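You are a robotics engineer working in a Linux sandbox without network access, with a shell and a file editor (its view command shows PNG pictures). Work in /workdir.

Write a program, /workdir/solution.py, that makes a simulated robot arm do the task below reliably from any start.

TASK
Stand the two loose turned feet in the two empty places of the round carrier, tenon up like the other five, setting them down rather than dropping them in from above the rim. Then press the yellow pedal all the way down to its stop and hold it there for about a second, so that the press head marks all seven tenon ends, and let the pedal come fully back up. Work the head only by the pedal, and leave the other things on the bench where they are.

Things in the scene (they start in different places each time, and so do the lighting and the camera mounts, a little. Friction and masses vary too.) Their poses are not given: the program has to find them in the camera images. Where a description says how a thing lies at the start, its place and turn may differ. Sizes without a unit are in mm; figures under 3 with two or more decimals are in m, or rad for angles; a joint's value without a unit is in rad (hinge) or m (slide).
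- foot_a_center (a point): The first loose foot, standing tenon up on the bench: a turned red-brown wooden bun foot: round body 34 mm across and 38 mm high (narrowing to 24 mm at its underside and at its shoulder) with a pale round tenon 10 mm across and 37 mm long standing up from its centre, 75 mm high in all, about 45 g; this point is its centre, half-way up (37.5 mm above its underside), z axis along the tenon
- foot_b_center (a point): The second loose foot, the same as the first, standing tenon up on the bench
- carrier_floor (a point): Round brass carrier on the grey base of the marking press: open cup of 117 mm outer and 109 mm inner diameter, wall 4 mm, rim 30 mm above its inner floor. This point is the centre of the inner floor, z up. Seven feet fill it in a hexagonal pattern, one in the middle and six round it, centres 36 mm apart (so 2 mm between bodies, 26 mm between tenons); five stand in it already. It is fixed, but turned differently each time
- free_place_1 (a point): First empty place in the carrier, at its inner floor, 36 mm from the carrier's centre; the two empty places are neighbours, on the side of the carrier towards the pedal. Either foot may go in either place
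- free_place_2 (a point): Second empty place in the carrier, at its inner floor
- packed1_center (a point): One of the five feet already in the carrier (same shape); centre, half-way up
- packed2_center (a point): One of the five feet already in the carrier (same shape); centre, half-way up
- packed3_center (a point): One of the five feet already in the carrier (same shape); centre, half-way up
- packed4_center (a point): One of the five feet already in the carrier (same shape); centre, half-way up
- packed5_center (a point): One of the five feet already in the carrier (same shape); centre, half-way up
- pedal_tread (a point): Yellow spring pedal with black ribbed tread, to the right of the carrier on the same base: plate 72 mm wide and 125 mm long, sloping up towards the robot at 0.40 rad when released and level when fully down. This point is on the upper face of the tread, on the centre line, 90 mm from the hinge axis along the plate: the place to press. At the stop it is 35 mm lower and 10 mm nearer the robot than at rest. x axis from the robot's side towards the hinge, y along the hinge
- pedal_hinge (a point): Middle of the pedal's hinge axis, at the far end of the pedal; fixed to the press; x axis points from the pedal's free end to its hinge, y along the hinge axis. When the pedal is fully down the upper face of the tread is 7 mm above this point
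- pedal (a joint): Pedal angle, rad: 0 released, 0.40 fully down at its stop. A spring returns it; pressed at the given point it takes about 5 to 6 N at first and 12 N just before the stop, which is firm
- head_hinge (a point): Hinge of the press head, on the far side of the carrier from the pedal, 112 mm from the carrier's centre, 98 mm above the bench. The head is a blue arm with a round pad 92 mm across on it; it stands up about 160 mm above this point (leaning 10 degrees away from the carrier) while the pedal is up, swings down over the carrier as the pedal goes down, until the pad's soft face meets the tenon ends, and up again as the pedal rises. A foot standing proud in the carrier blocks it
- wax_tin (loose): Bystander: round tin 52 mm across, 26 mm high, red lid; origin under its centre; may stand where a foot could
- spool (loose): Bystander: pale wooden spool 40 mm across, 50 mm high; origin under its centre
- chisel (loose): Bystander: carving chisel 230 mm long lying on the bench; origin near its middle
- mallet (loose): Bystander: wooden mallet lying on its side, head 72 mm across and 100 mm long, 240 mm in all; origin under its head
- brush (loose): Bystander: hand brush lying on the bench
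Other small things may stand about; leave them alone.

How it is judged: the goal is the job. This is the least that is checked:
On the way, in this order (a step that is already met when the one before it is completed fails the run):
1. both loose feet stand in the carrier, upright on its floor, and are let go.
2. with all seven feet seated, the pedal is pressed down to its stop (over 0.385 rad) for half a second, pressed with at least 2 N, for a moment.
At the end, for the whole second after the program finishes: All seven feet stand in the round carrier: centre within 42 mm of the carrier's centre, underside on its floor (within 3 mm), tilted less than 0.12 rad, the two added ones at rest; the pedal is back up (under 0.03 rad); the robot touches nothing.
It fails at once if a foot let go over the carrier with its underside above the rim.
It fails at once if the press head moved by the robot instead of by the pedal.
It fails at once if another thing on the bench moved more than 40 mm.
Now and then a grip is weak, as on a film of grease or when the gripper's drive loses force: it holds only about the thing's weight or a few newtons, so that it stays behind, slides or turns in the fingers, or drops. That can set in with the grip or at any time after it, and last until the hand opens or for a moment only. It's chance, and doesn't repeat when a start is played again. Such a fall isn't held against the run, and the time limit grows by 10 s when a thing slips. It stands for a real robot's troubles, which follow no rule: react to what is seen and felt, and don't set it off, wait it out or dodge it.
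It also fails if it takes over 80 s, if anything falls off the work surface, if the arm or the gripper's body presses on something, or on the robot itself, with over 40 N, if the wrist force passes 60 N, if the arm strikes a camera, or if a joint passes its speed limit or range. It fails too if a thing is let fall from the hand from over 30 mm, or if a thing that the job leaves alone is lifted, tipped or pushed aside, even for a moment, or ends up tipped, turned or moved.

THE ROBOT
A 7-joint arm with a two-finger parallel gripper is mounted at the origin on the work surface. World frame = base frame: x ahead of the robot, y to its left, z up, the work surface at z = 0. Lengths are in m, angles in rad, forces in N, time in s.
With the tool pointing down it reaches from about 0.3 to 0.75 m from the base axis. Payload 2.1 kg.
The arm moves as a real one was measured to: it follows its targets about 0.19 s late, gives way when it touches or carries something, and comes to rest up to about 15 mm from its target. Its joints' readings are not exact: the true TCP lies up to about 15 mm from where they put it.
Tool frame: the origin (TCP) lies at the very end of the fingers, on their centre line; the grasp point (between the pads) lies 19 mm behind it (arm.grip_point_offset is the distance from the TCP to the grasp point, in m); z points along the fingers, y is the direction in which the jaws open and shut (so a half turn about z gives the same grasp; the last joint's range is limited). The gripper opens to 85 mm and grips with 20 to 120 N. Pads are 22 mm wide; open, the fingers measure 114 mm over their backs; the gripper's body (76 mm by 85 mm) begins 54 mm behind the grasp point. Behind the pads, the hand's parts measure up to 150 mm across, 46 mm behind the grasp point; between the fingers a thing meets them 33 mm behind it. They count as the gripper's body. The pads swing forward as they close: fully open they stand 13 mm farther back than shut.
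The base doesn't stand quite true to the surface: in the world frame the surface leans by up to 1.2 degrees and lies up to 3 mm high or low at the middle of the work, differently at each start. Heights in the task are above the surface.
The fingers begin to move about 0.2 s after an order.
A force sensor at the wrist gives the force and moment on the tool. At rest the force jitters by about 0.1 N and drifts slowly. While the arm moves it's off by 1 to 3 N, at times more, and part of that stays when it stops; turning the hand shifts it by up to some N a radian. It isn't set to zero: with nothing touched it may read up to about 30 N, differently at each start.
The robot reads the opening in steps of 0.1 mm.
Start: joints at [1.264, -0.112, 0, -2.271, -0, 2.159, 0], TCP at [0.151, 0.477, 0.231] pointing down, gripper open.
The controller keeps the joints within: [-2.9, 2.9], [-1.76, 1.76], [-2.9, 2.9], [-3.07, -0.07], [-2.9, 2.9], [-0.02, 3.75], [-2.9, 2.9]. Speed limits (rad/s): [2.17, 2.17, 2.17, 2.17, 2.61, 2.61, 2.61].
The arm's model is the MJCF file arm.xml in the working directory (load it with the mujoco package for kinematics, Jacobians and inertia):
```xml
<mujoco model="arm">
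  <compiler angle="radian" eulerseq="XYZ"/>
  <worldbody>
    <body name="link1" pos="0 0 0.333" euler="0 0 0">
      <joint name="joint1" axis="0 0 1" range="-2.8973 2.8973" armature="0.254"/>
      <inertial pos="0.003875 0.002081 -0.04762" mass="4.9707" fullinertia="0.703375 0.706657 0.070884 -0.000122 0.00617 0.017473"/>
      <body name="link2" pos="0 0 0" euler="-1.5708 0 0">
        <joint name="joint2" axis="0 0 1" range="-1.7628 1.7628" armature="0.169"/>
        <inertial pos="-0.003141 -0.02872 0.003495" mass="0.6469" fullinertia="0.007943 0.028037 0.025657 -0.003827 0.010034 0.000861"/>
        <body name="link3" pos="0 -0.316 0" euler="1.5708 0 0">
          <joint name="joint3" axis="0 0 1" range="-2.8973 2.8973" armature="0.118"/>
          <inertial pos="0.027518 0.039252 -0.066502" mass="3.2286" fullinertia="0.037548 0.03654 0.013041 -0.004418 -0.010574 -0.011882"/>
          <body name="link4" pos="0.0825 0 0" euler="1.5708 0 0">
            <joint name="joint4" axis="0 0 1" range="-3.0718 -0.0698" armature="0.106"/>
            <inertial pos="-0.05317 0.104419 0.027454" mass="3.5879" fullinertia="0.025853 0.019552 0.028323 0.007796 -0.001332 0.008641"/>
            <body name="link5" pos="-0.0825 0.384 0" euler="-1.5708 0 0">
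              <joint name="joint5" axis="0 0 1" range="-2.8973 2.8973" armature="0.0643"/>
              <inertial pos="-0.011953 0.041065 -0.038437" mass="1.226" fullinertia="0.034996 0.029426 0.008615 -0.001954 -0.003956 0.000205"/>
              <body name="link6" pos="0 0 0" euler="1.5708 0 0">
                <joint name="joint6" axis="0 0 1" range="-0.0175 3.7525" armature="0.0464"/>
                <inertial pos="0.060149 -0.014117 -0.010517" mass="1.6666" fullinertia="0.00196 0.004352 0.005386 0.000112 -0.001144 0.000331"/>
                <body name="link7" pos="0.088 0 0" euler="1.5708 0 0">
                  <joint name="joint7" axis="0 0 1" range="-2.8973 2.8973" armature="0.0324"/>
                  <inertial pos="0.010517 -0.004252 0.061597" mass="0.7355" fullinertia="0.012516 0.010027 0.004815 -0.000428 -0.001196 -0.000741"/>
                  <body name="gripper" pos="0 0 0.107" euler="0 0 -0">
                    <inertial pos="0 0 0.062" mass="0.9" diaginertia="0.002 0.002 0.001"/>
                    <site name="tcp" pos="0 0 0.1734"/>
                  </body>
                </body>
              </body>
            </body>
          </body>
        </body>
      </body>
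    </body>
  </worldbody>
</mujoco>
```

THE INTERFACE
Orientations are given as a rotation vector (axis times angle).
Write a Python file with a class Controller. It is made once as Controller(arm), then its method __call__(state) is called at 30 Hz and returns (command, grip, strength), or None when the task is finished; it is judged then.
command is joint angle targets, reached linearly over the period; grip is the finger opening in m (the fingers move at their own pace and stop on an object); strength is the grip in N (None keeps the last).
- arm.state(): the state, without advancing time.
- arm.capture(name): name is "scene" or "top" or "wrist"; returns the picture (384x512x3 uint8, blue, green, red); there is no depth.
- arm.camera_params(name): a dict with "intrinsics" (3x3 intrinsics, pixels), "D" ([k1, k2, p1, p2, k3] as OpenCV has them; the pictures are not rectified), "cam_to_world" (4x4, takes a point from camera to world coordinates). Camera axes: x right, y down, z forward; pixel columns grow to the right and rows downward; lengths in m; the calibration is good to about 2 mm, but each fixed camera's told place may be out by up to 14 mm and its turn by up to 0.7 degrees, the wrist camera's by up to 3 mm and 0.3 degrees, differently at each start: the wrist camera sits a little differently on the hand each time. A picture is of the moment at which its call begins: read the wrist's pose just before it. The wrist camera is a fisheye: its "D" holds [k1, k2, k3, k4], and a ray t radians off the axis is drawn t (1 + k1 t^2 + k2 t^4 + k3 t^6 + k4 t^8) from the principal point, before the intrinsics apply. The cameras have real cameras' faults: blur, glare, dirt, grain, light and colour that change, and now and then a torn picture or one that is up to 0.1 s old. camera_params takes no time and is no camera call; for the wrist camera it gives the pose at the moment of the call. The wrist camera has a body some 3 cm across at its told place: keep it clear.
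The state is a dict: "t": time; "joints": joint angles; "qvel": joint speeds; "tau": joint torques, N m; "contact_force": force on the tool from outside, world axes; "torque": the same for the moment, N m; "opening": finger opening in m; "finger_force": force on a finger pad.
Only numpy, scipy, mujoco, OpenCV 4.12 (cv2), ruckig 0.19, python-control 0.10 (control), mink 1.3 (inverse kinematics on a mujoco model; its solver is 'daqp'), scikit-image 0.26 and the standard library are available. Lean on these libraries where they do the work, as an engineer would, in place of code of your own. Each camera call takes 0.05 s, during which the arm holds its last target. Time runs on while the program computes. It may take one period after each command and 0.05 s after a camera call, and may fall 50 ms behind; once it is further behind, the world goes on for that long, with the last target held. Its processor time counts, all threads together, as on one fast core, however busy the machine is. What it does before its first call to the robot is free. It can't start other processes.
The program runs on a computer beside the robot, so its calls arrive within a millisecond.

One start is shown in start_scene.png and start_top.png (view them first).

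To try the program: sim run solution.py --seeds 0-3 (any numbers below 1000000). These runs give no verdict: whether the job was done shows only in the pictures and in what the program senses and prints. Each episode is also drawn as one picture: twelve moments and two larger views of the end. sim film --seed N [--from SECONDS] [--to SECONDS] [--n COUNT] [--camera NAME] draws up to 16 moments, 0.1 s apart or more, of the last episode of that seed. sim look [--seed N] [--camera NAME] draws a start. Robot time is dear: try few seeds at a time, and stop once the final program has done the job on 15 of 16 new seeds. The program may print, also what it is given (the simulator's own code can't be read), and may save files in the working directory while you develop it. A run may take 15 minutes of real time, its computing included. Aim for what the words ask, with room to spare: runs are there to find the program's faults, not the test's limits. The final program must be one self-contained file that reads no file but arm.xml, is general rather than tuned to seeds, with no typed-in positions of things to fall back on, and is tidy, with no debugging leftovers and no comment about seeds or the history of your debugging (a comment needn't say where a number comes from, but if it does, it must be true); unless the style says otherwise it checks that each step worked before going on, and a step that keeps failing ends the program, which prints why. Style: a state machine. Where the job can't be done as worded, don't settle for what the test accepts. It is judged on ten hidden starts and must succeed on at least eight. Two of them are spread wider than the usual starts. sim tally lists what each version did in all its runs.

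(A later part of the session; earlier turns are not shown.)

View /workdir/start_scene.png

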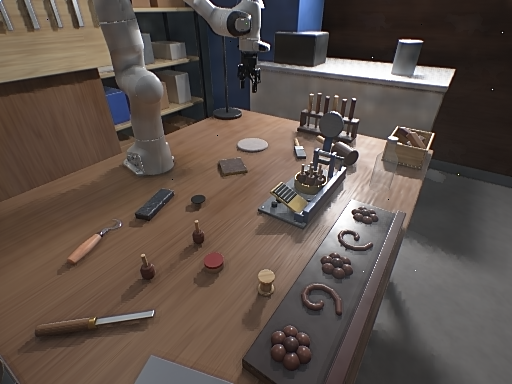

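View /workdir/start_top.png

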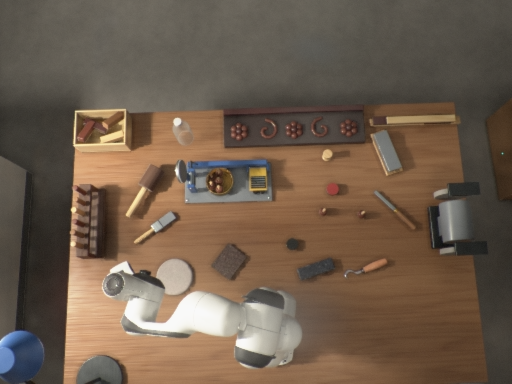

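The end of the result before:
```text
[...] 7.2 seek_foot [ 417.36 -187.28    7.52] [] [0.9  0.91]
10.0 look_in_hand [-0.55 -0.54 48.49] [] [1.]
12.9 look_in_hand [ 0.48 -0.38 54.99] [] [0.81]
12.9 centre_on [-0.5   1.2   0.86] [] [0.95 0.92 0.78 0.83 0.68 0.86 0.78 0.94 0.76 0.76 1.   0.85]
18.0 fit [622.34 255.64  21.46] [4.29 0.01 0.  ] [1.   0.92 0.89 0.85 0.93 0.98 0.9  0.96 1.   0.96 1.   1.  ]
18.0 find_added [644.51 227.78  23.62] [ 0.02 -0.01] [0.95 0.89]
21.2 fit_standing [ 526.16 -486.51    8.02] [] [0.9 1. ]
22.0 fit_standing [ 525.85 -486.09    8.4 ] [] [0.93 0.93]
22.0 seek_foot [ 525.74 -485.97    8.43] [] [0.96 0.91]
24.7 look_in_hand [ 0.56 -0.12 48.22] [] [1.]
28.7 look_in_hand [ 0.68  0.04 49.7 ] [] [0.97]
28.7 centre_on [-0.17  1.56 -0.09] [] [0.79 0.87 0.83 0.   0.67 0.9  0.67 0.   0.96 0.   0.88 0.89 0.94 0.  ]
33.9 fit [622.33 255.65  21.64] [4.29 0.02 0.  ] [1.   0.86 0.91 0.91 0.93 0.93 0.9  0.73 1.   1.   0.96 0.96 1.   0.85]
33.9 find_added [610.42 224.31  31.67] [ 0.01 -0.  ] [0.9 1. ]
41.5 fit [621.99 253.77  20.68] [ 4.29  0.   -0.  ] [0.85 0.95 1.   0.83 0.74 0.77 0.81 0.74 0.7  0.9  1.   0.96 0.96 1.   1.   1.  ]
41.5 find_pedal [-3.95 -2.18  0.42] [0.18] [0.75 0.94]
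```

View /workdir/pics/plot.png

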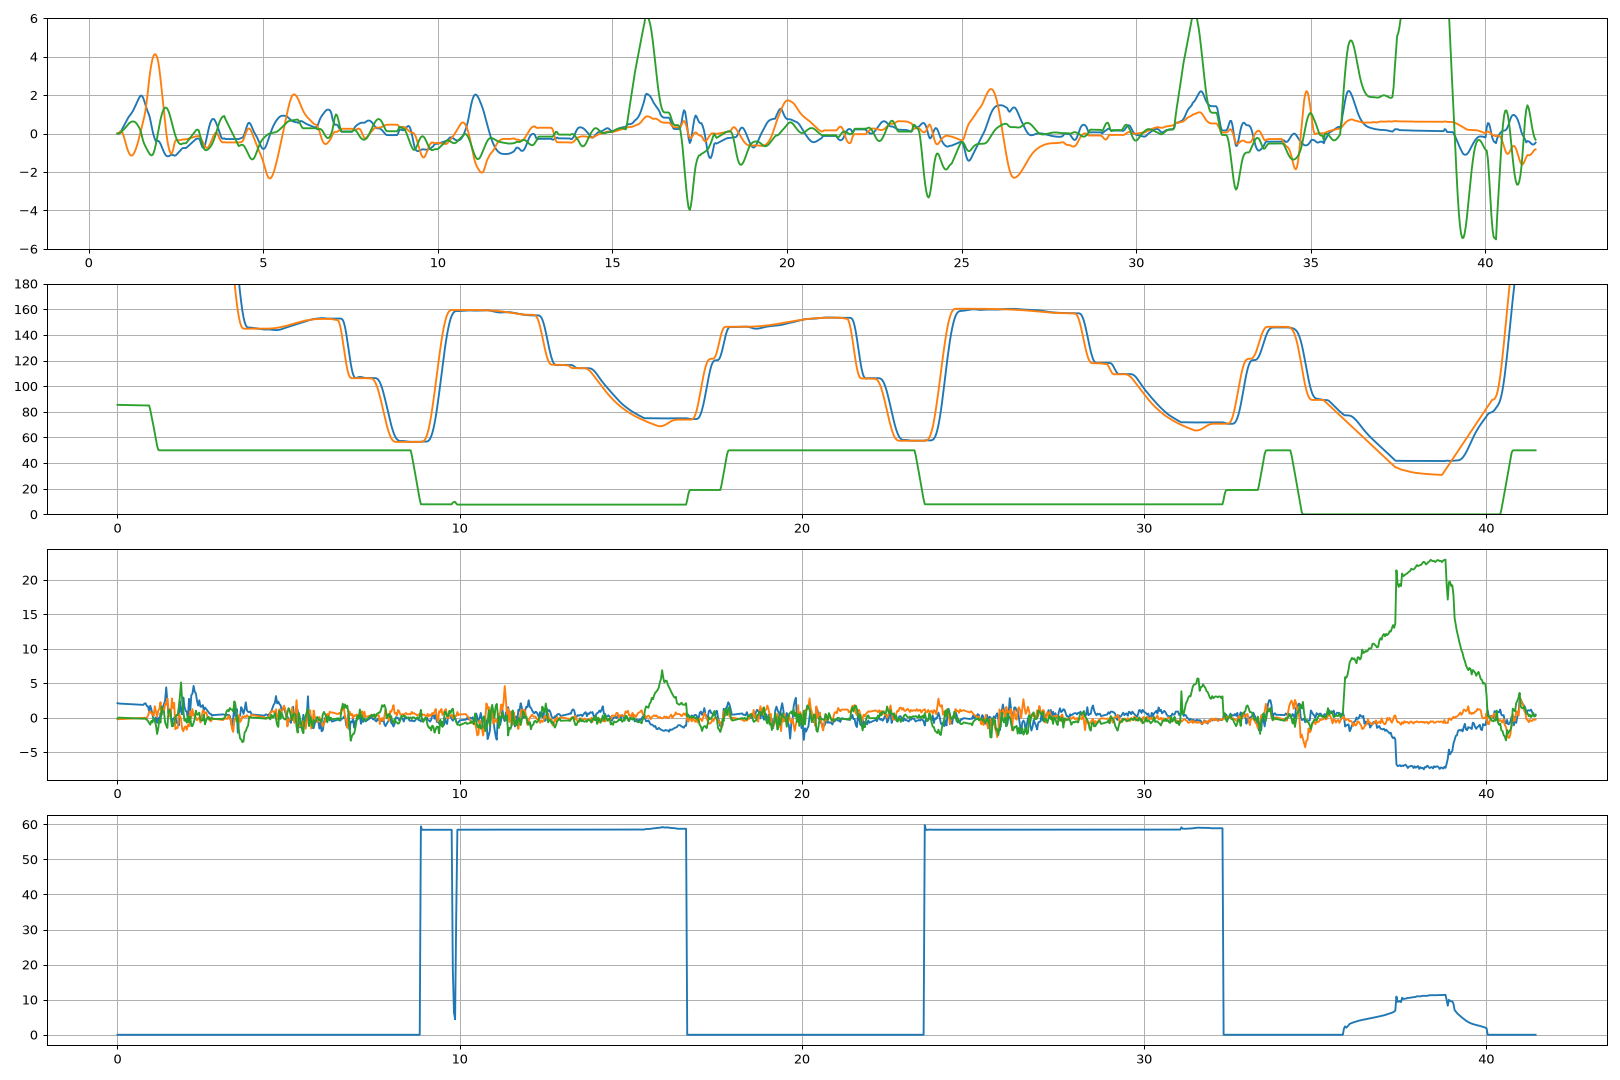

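```bash
cd /workdir; python dev/show.py 406453 19 27; cp pics/o.png pics/a.png; cp pics/plot.png pics/a2.png; python dev/show.py 406450; cp pics/o.png pics/b.png;cp pics/plot.png pics/b2.png;  python dev/show.py 406264; sim film --seed 0 --from 23.4 --to 25.6 --n 12 --camera wrist
```

View /workdir/pics/a.png

View /workdir/pics/a2.png

View /workdir/pics/b.png

View /workdir/pics/o.png

View /workdir/pics/plot.png

```text
21.0 fit_standing [ 415.26 -202.85   -3.42] [] [0.98 0.63]
22.1 fit_standing [ 414.6  -200.86    1.82] [] [0.8  0.74]
22.1 seek_foot [ 414.67 -200.61    1.82] [] [0.82 0.71]
26.1 fit_standing [ 406.02 -213.37   -1.54] [] [0.3 0.4]
0.0 calibrate_mount [ 1.09 -1.46 -2.26] [] [1.   0.95]
2.9 fit [604.63 236.48  21.21] [ 3.89 -0.05  0.01] [0.84 0.92 1.   0.85 0.96 0.86 0.85 1.   0.94 0.89 0.89 0.89]
4.2 fit [600.86 241.31  23.37] [ 3.89 -0.04 -0.01] [0.83 0.93 0.95 0.82 0.96 0.86 0.84 0.94 1.   0.84 0.89 0.89]
4.2 find_pedal [ 6.87 -0.11 -6.11] [0.06] [0.81 0.74]
6.1 fit_standing [ 514.59 -106.2    -7.39] [] [1.   0.47]
7.7 fit_standing [ 456.23 -344.94   -7.57] [] [1.   0.61]
8.6 fit_standing [ 456.87 -344.99   -7.52] [] [0.69 0.67]
8.6 seek_foot [ 457.51 -345.09   -7.64] [] [0.58 0.61]
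11.4 look_in_hand [-0.28  0.71 47.6 ] [] [0.92]
14.9 look_in_hand [-1.19  0.25 47.68] [] [0.92]
14.9 centre_on [-1.56  0.65  0.99] [] [0.69 0.53 0.86 0.75 0.56 0.84 0.88 0.88 1.   0.83 0.91 0.76]
20.4 fit [599.59 241.96  24.19] [ 3.9  -0.03 -0.02] [0.72 0.77 0.95 0.9  0.95 0.9  0.9  0.95 0.96 0.92 0.96 0.9 ]
20.4 find_added [608.61 208.86  34.15] [-0.06 -0.01] [0.89 1.  ]
21.7 fit_standing [579.26  98.     1.2 ] [] [0.49 0.39]
26.2 fit_standing [ 277.61 -753.13   -9.6 ] [] [0.41 0.81]
27.8 fit_standing [ 279.17 -751.09   -4.72] [] [0.46 0.77]
0.0 calibrate_mount [ 3.64 -1.86 -0.39] [] [1. 1.]
3.2 fit [630.52 127.54  22.63] [ 3.58 -0.04  0.  ] [0.89 0.71 0.76 0.82 0.93 0.69 0.58 1.   1.   1.   0.94 0.94]
4.3 fit [626.16 132.28  24.46] [ 3.57 -0.03 -0.02] [0.89 0.72 0.75 0.81 0.89 0.67 0.56 1.   1.   1.   0.94 1.  ]
4.3 find_pedal [ 0.99 -2.08 -4.29] [-0.15] [0.71 0.97]
6.7 fit_standing [ 570.47 -371.42    4.61] [] [0.8 1. ]
7.6 fit_standing [ 570.69 -371.68    1.21] [] [0.71 0.9 ]
7.6 seek_foot [ 570.71 -371.66    1.17] [] [0.55 0.94]
10.5 look_in_hand [ 0.4  -0.32 47.74] [] [0.97]
13.7 look_in_hand [ 1.59 -0.15 54.77] [] [0.83]
13.7 centre_on [-0.74  0.79  0.65] [] [0.71 0.55 0.97 0.56 0.47 0.88 0.82 0.97 1.   0.69 0.89 0.93]
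19.1 fit [625.39 132.52  25.13] [ 3.58 -0.01 -0.02] [0.95 0.74 0.79 0.8  0.93 0.82 0.75 1.   0.96 0.96 0.96 1.  ]
19.1 find_added [624.79  97.96  22.95] [-0.02 -0.03] [0.74 1.  ]
20.8 fit_standing [ 589.01 -202.67    5.24] [] [0.75 0.86]
21.7 fit_standing [ 589.11 -202.89    1.68] [] [0.75 0.81]
21.7 seek_foot [ 588.81 -202.76    1.71] [] [0.66 0.81]
25.7 fit_standing [ 590.01 -205.42   -4.34] [] [0.84 0.74]
26.7 fit_standing [ 589.39 -204.16    0.74] [] [0.72 0.81]
26.7 seek_foot [ 589.18 -203.9     0.8 ] [] [0.73 0.82]
29.4 look_in_hand [-0.5  -0.58 43.93] [] [1.]
32.0 look_in_hand [-1.48 -0.59 43.5 ] [] [1.]
32.0 centre_on [ 0.12  1.39 -0.51] [] [0.91 0.67 0.5  0.   0.5  0.86 0.67 0.   1.   0.   0.   0.86 1.   0.  ]
37.6 fit [625.35 132.5   25.37] [ 3.59 -0.01 -0.02] [0.96 0.71 0.76 0.76 0.82 0.87 0.79 0.84 1.   0.96 0.93 0.96 0.9  0.88]
37.6 find_added [597.95 117.04  26.58] [-0.02 -0.02] [0.92 1.  ]
45.0 fit [625.22 131.83  25.45] [ 3.59 -0.02 -0.02] [0.85 0.86 0.94 0.8  0.73 0.57 0.88 0.66 0.86 0.95 1.   0.86 0.83 0.87 1.   0.95]
45.0 find_pedal [ 6.53 -2.54 -6.66] [-0.14] [0.83 0.83]
picture: /workdir/pics/part_1_0.png
```

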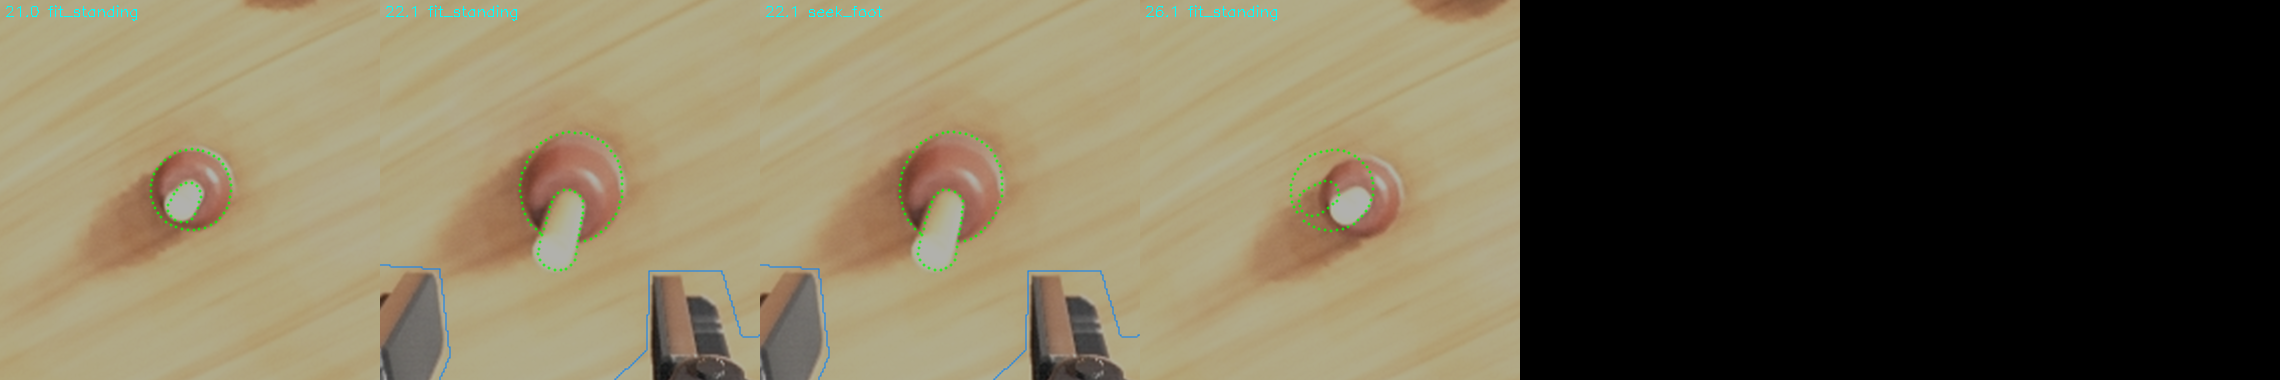

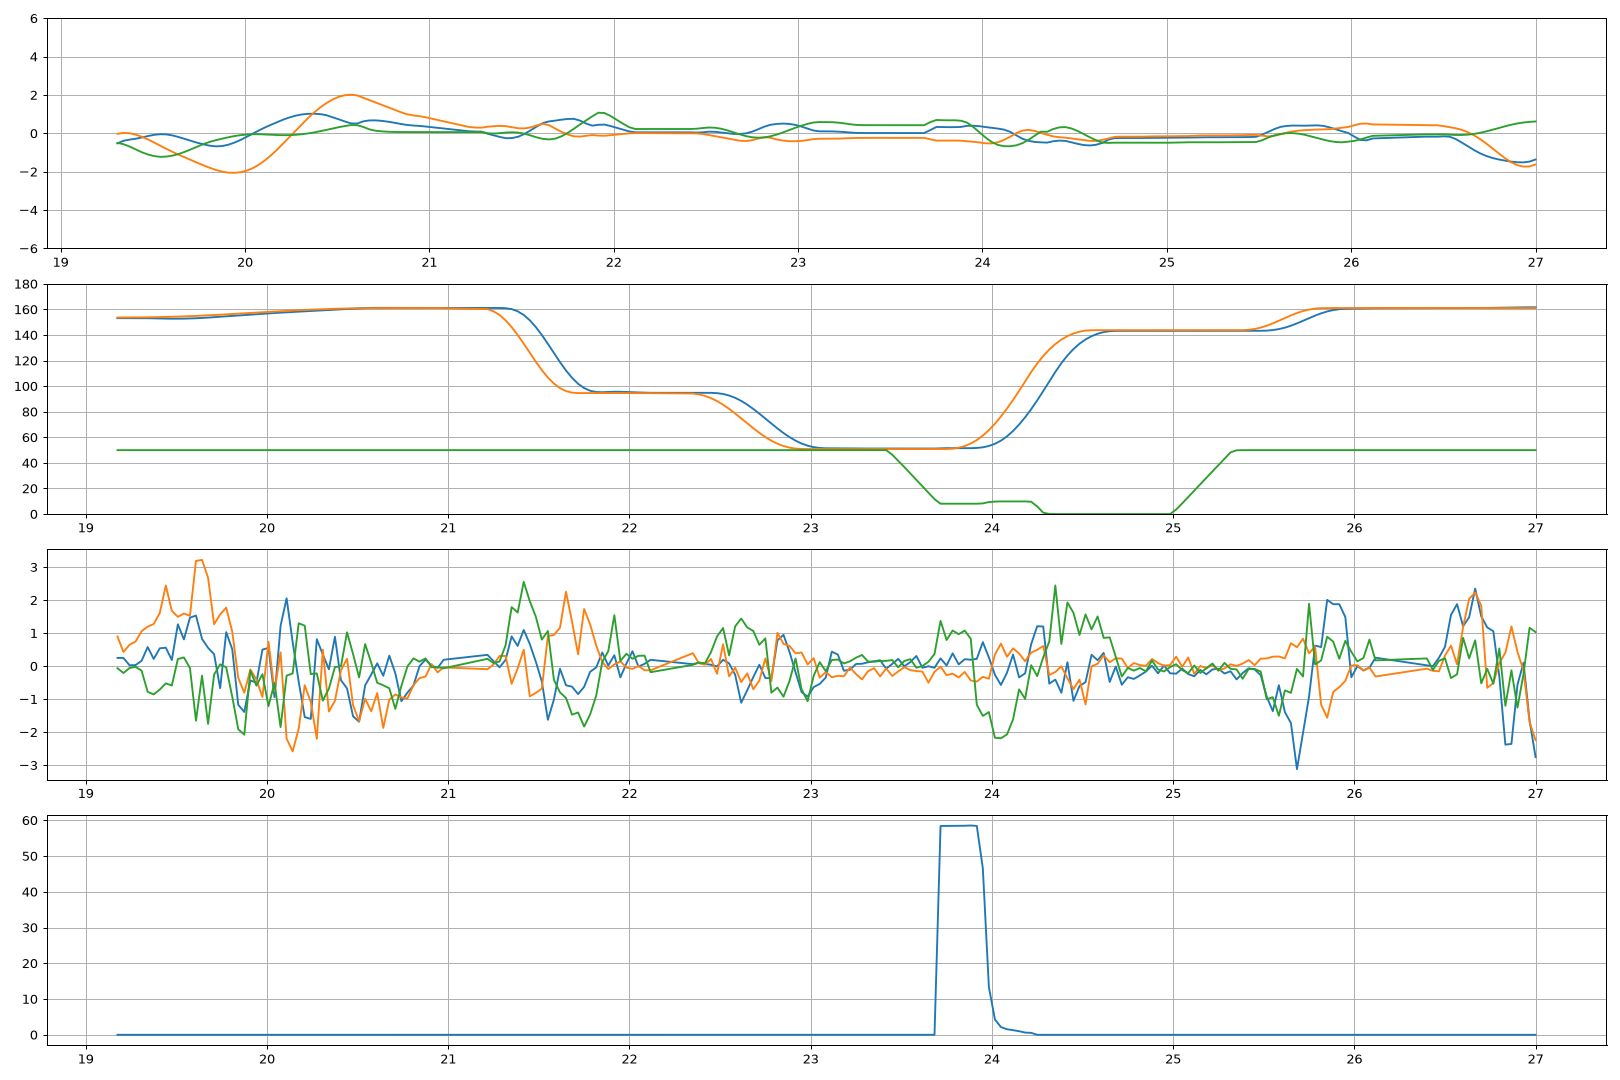

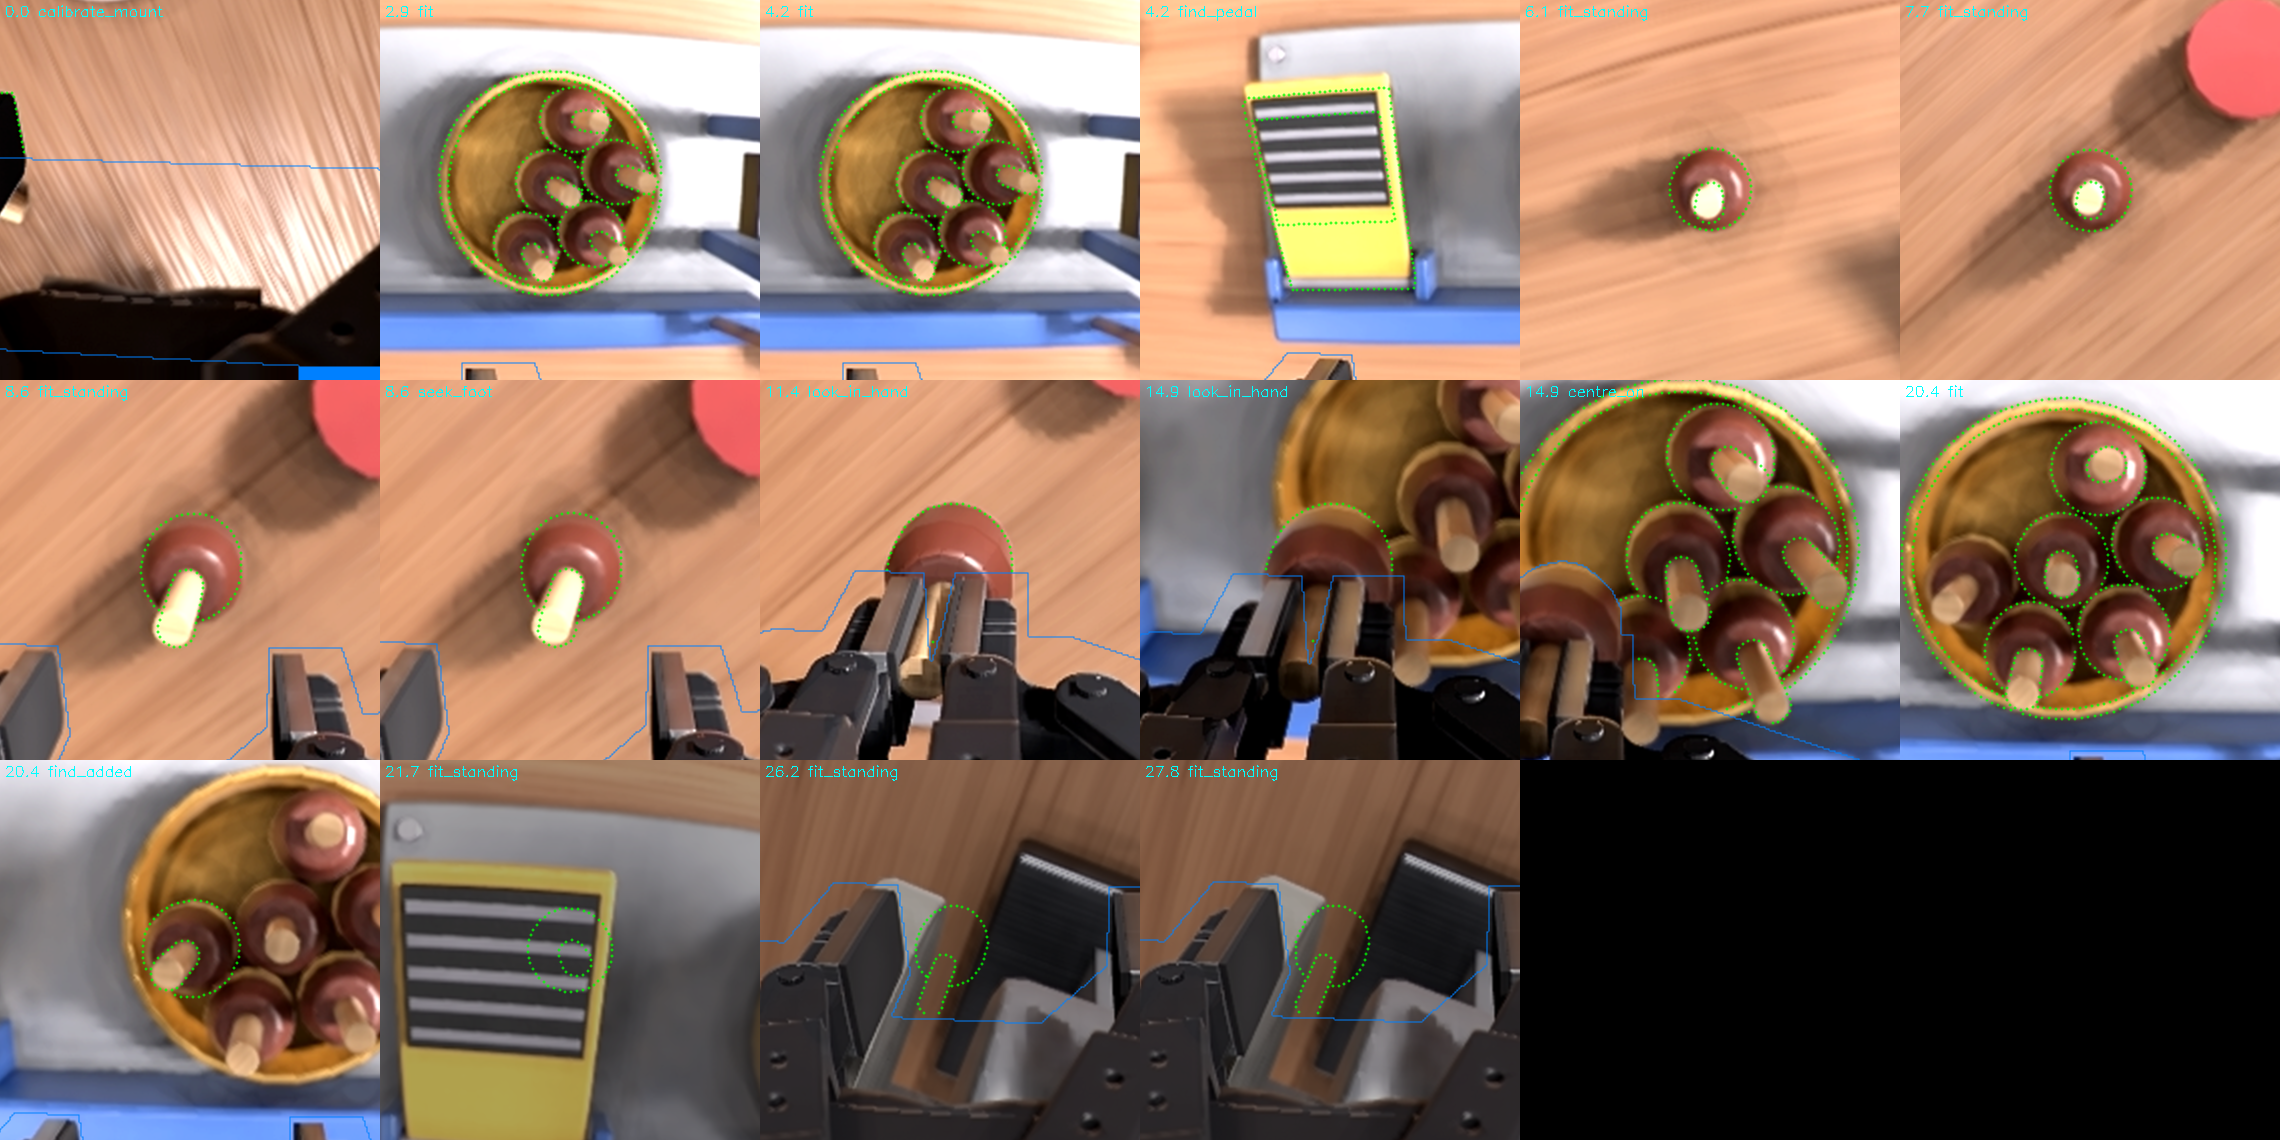

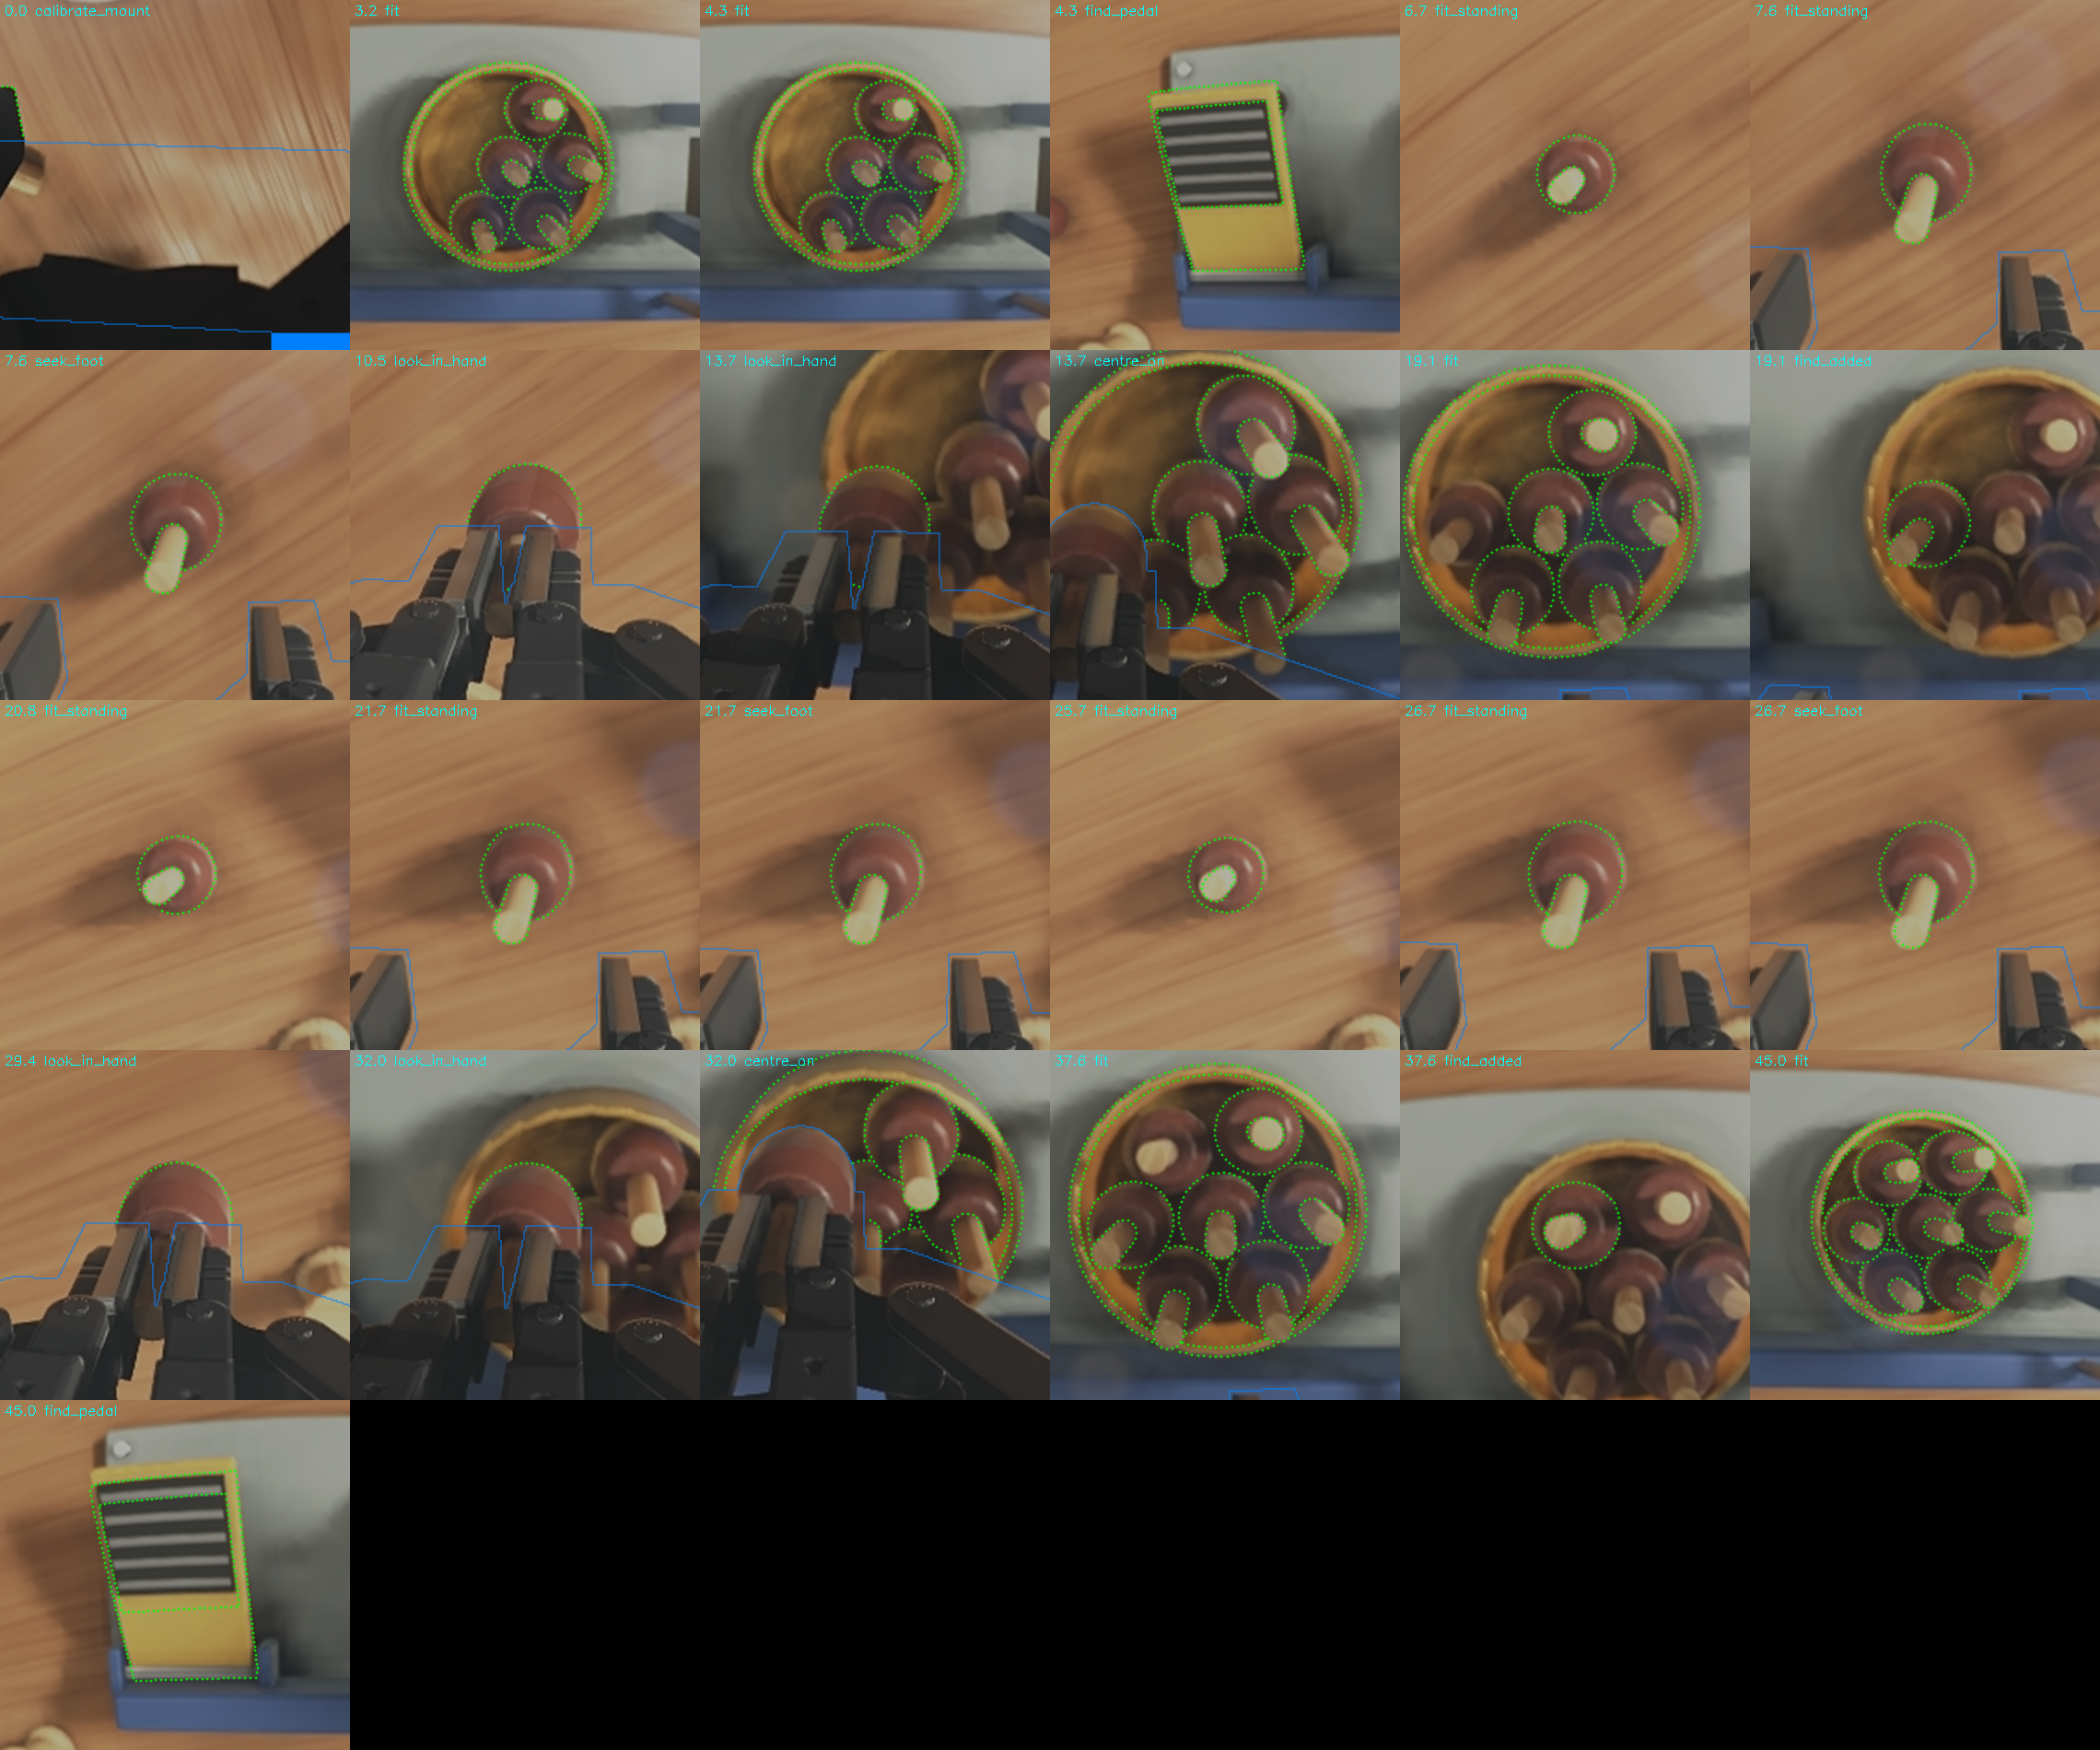

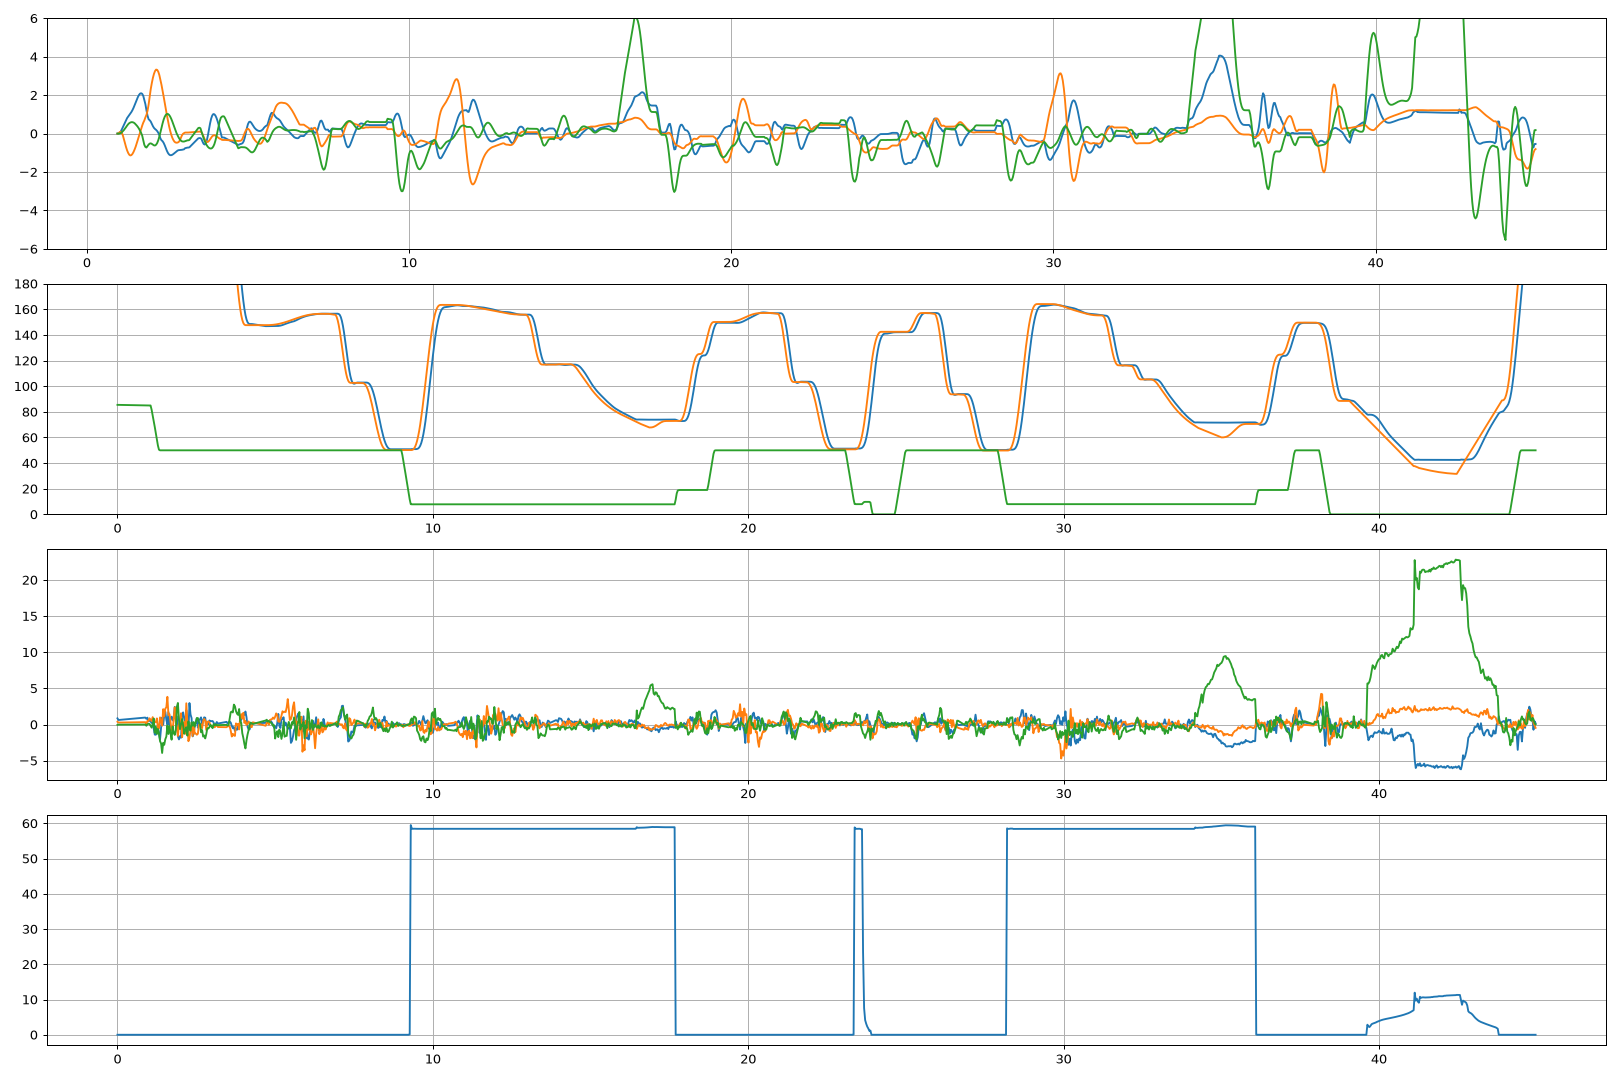

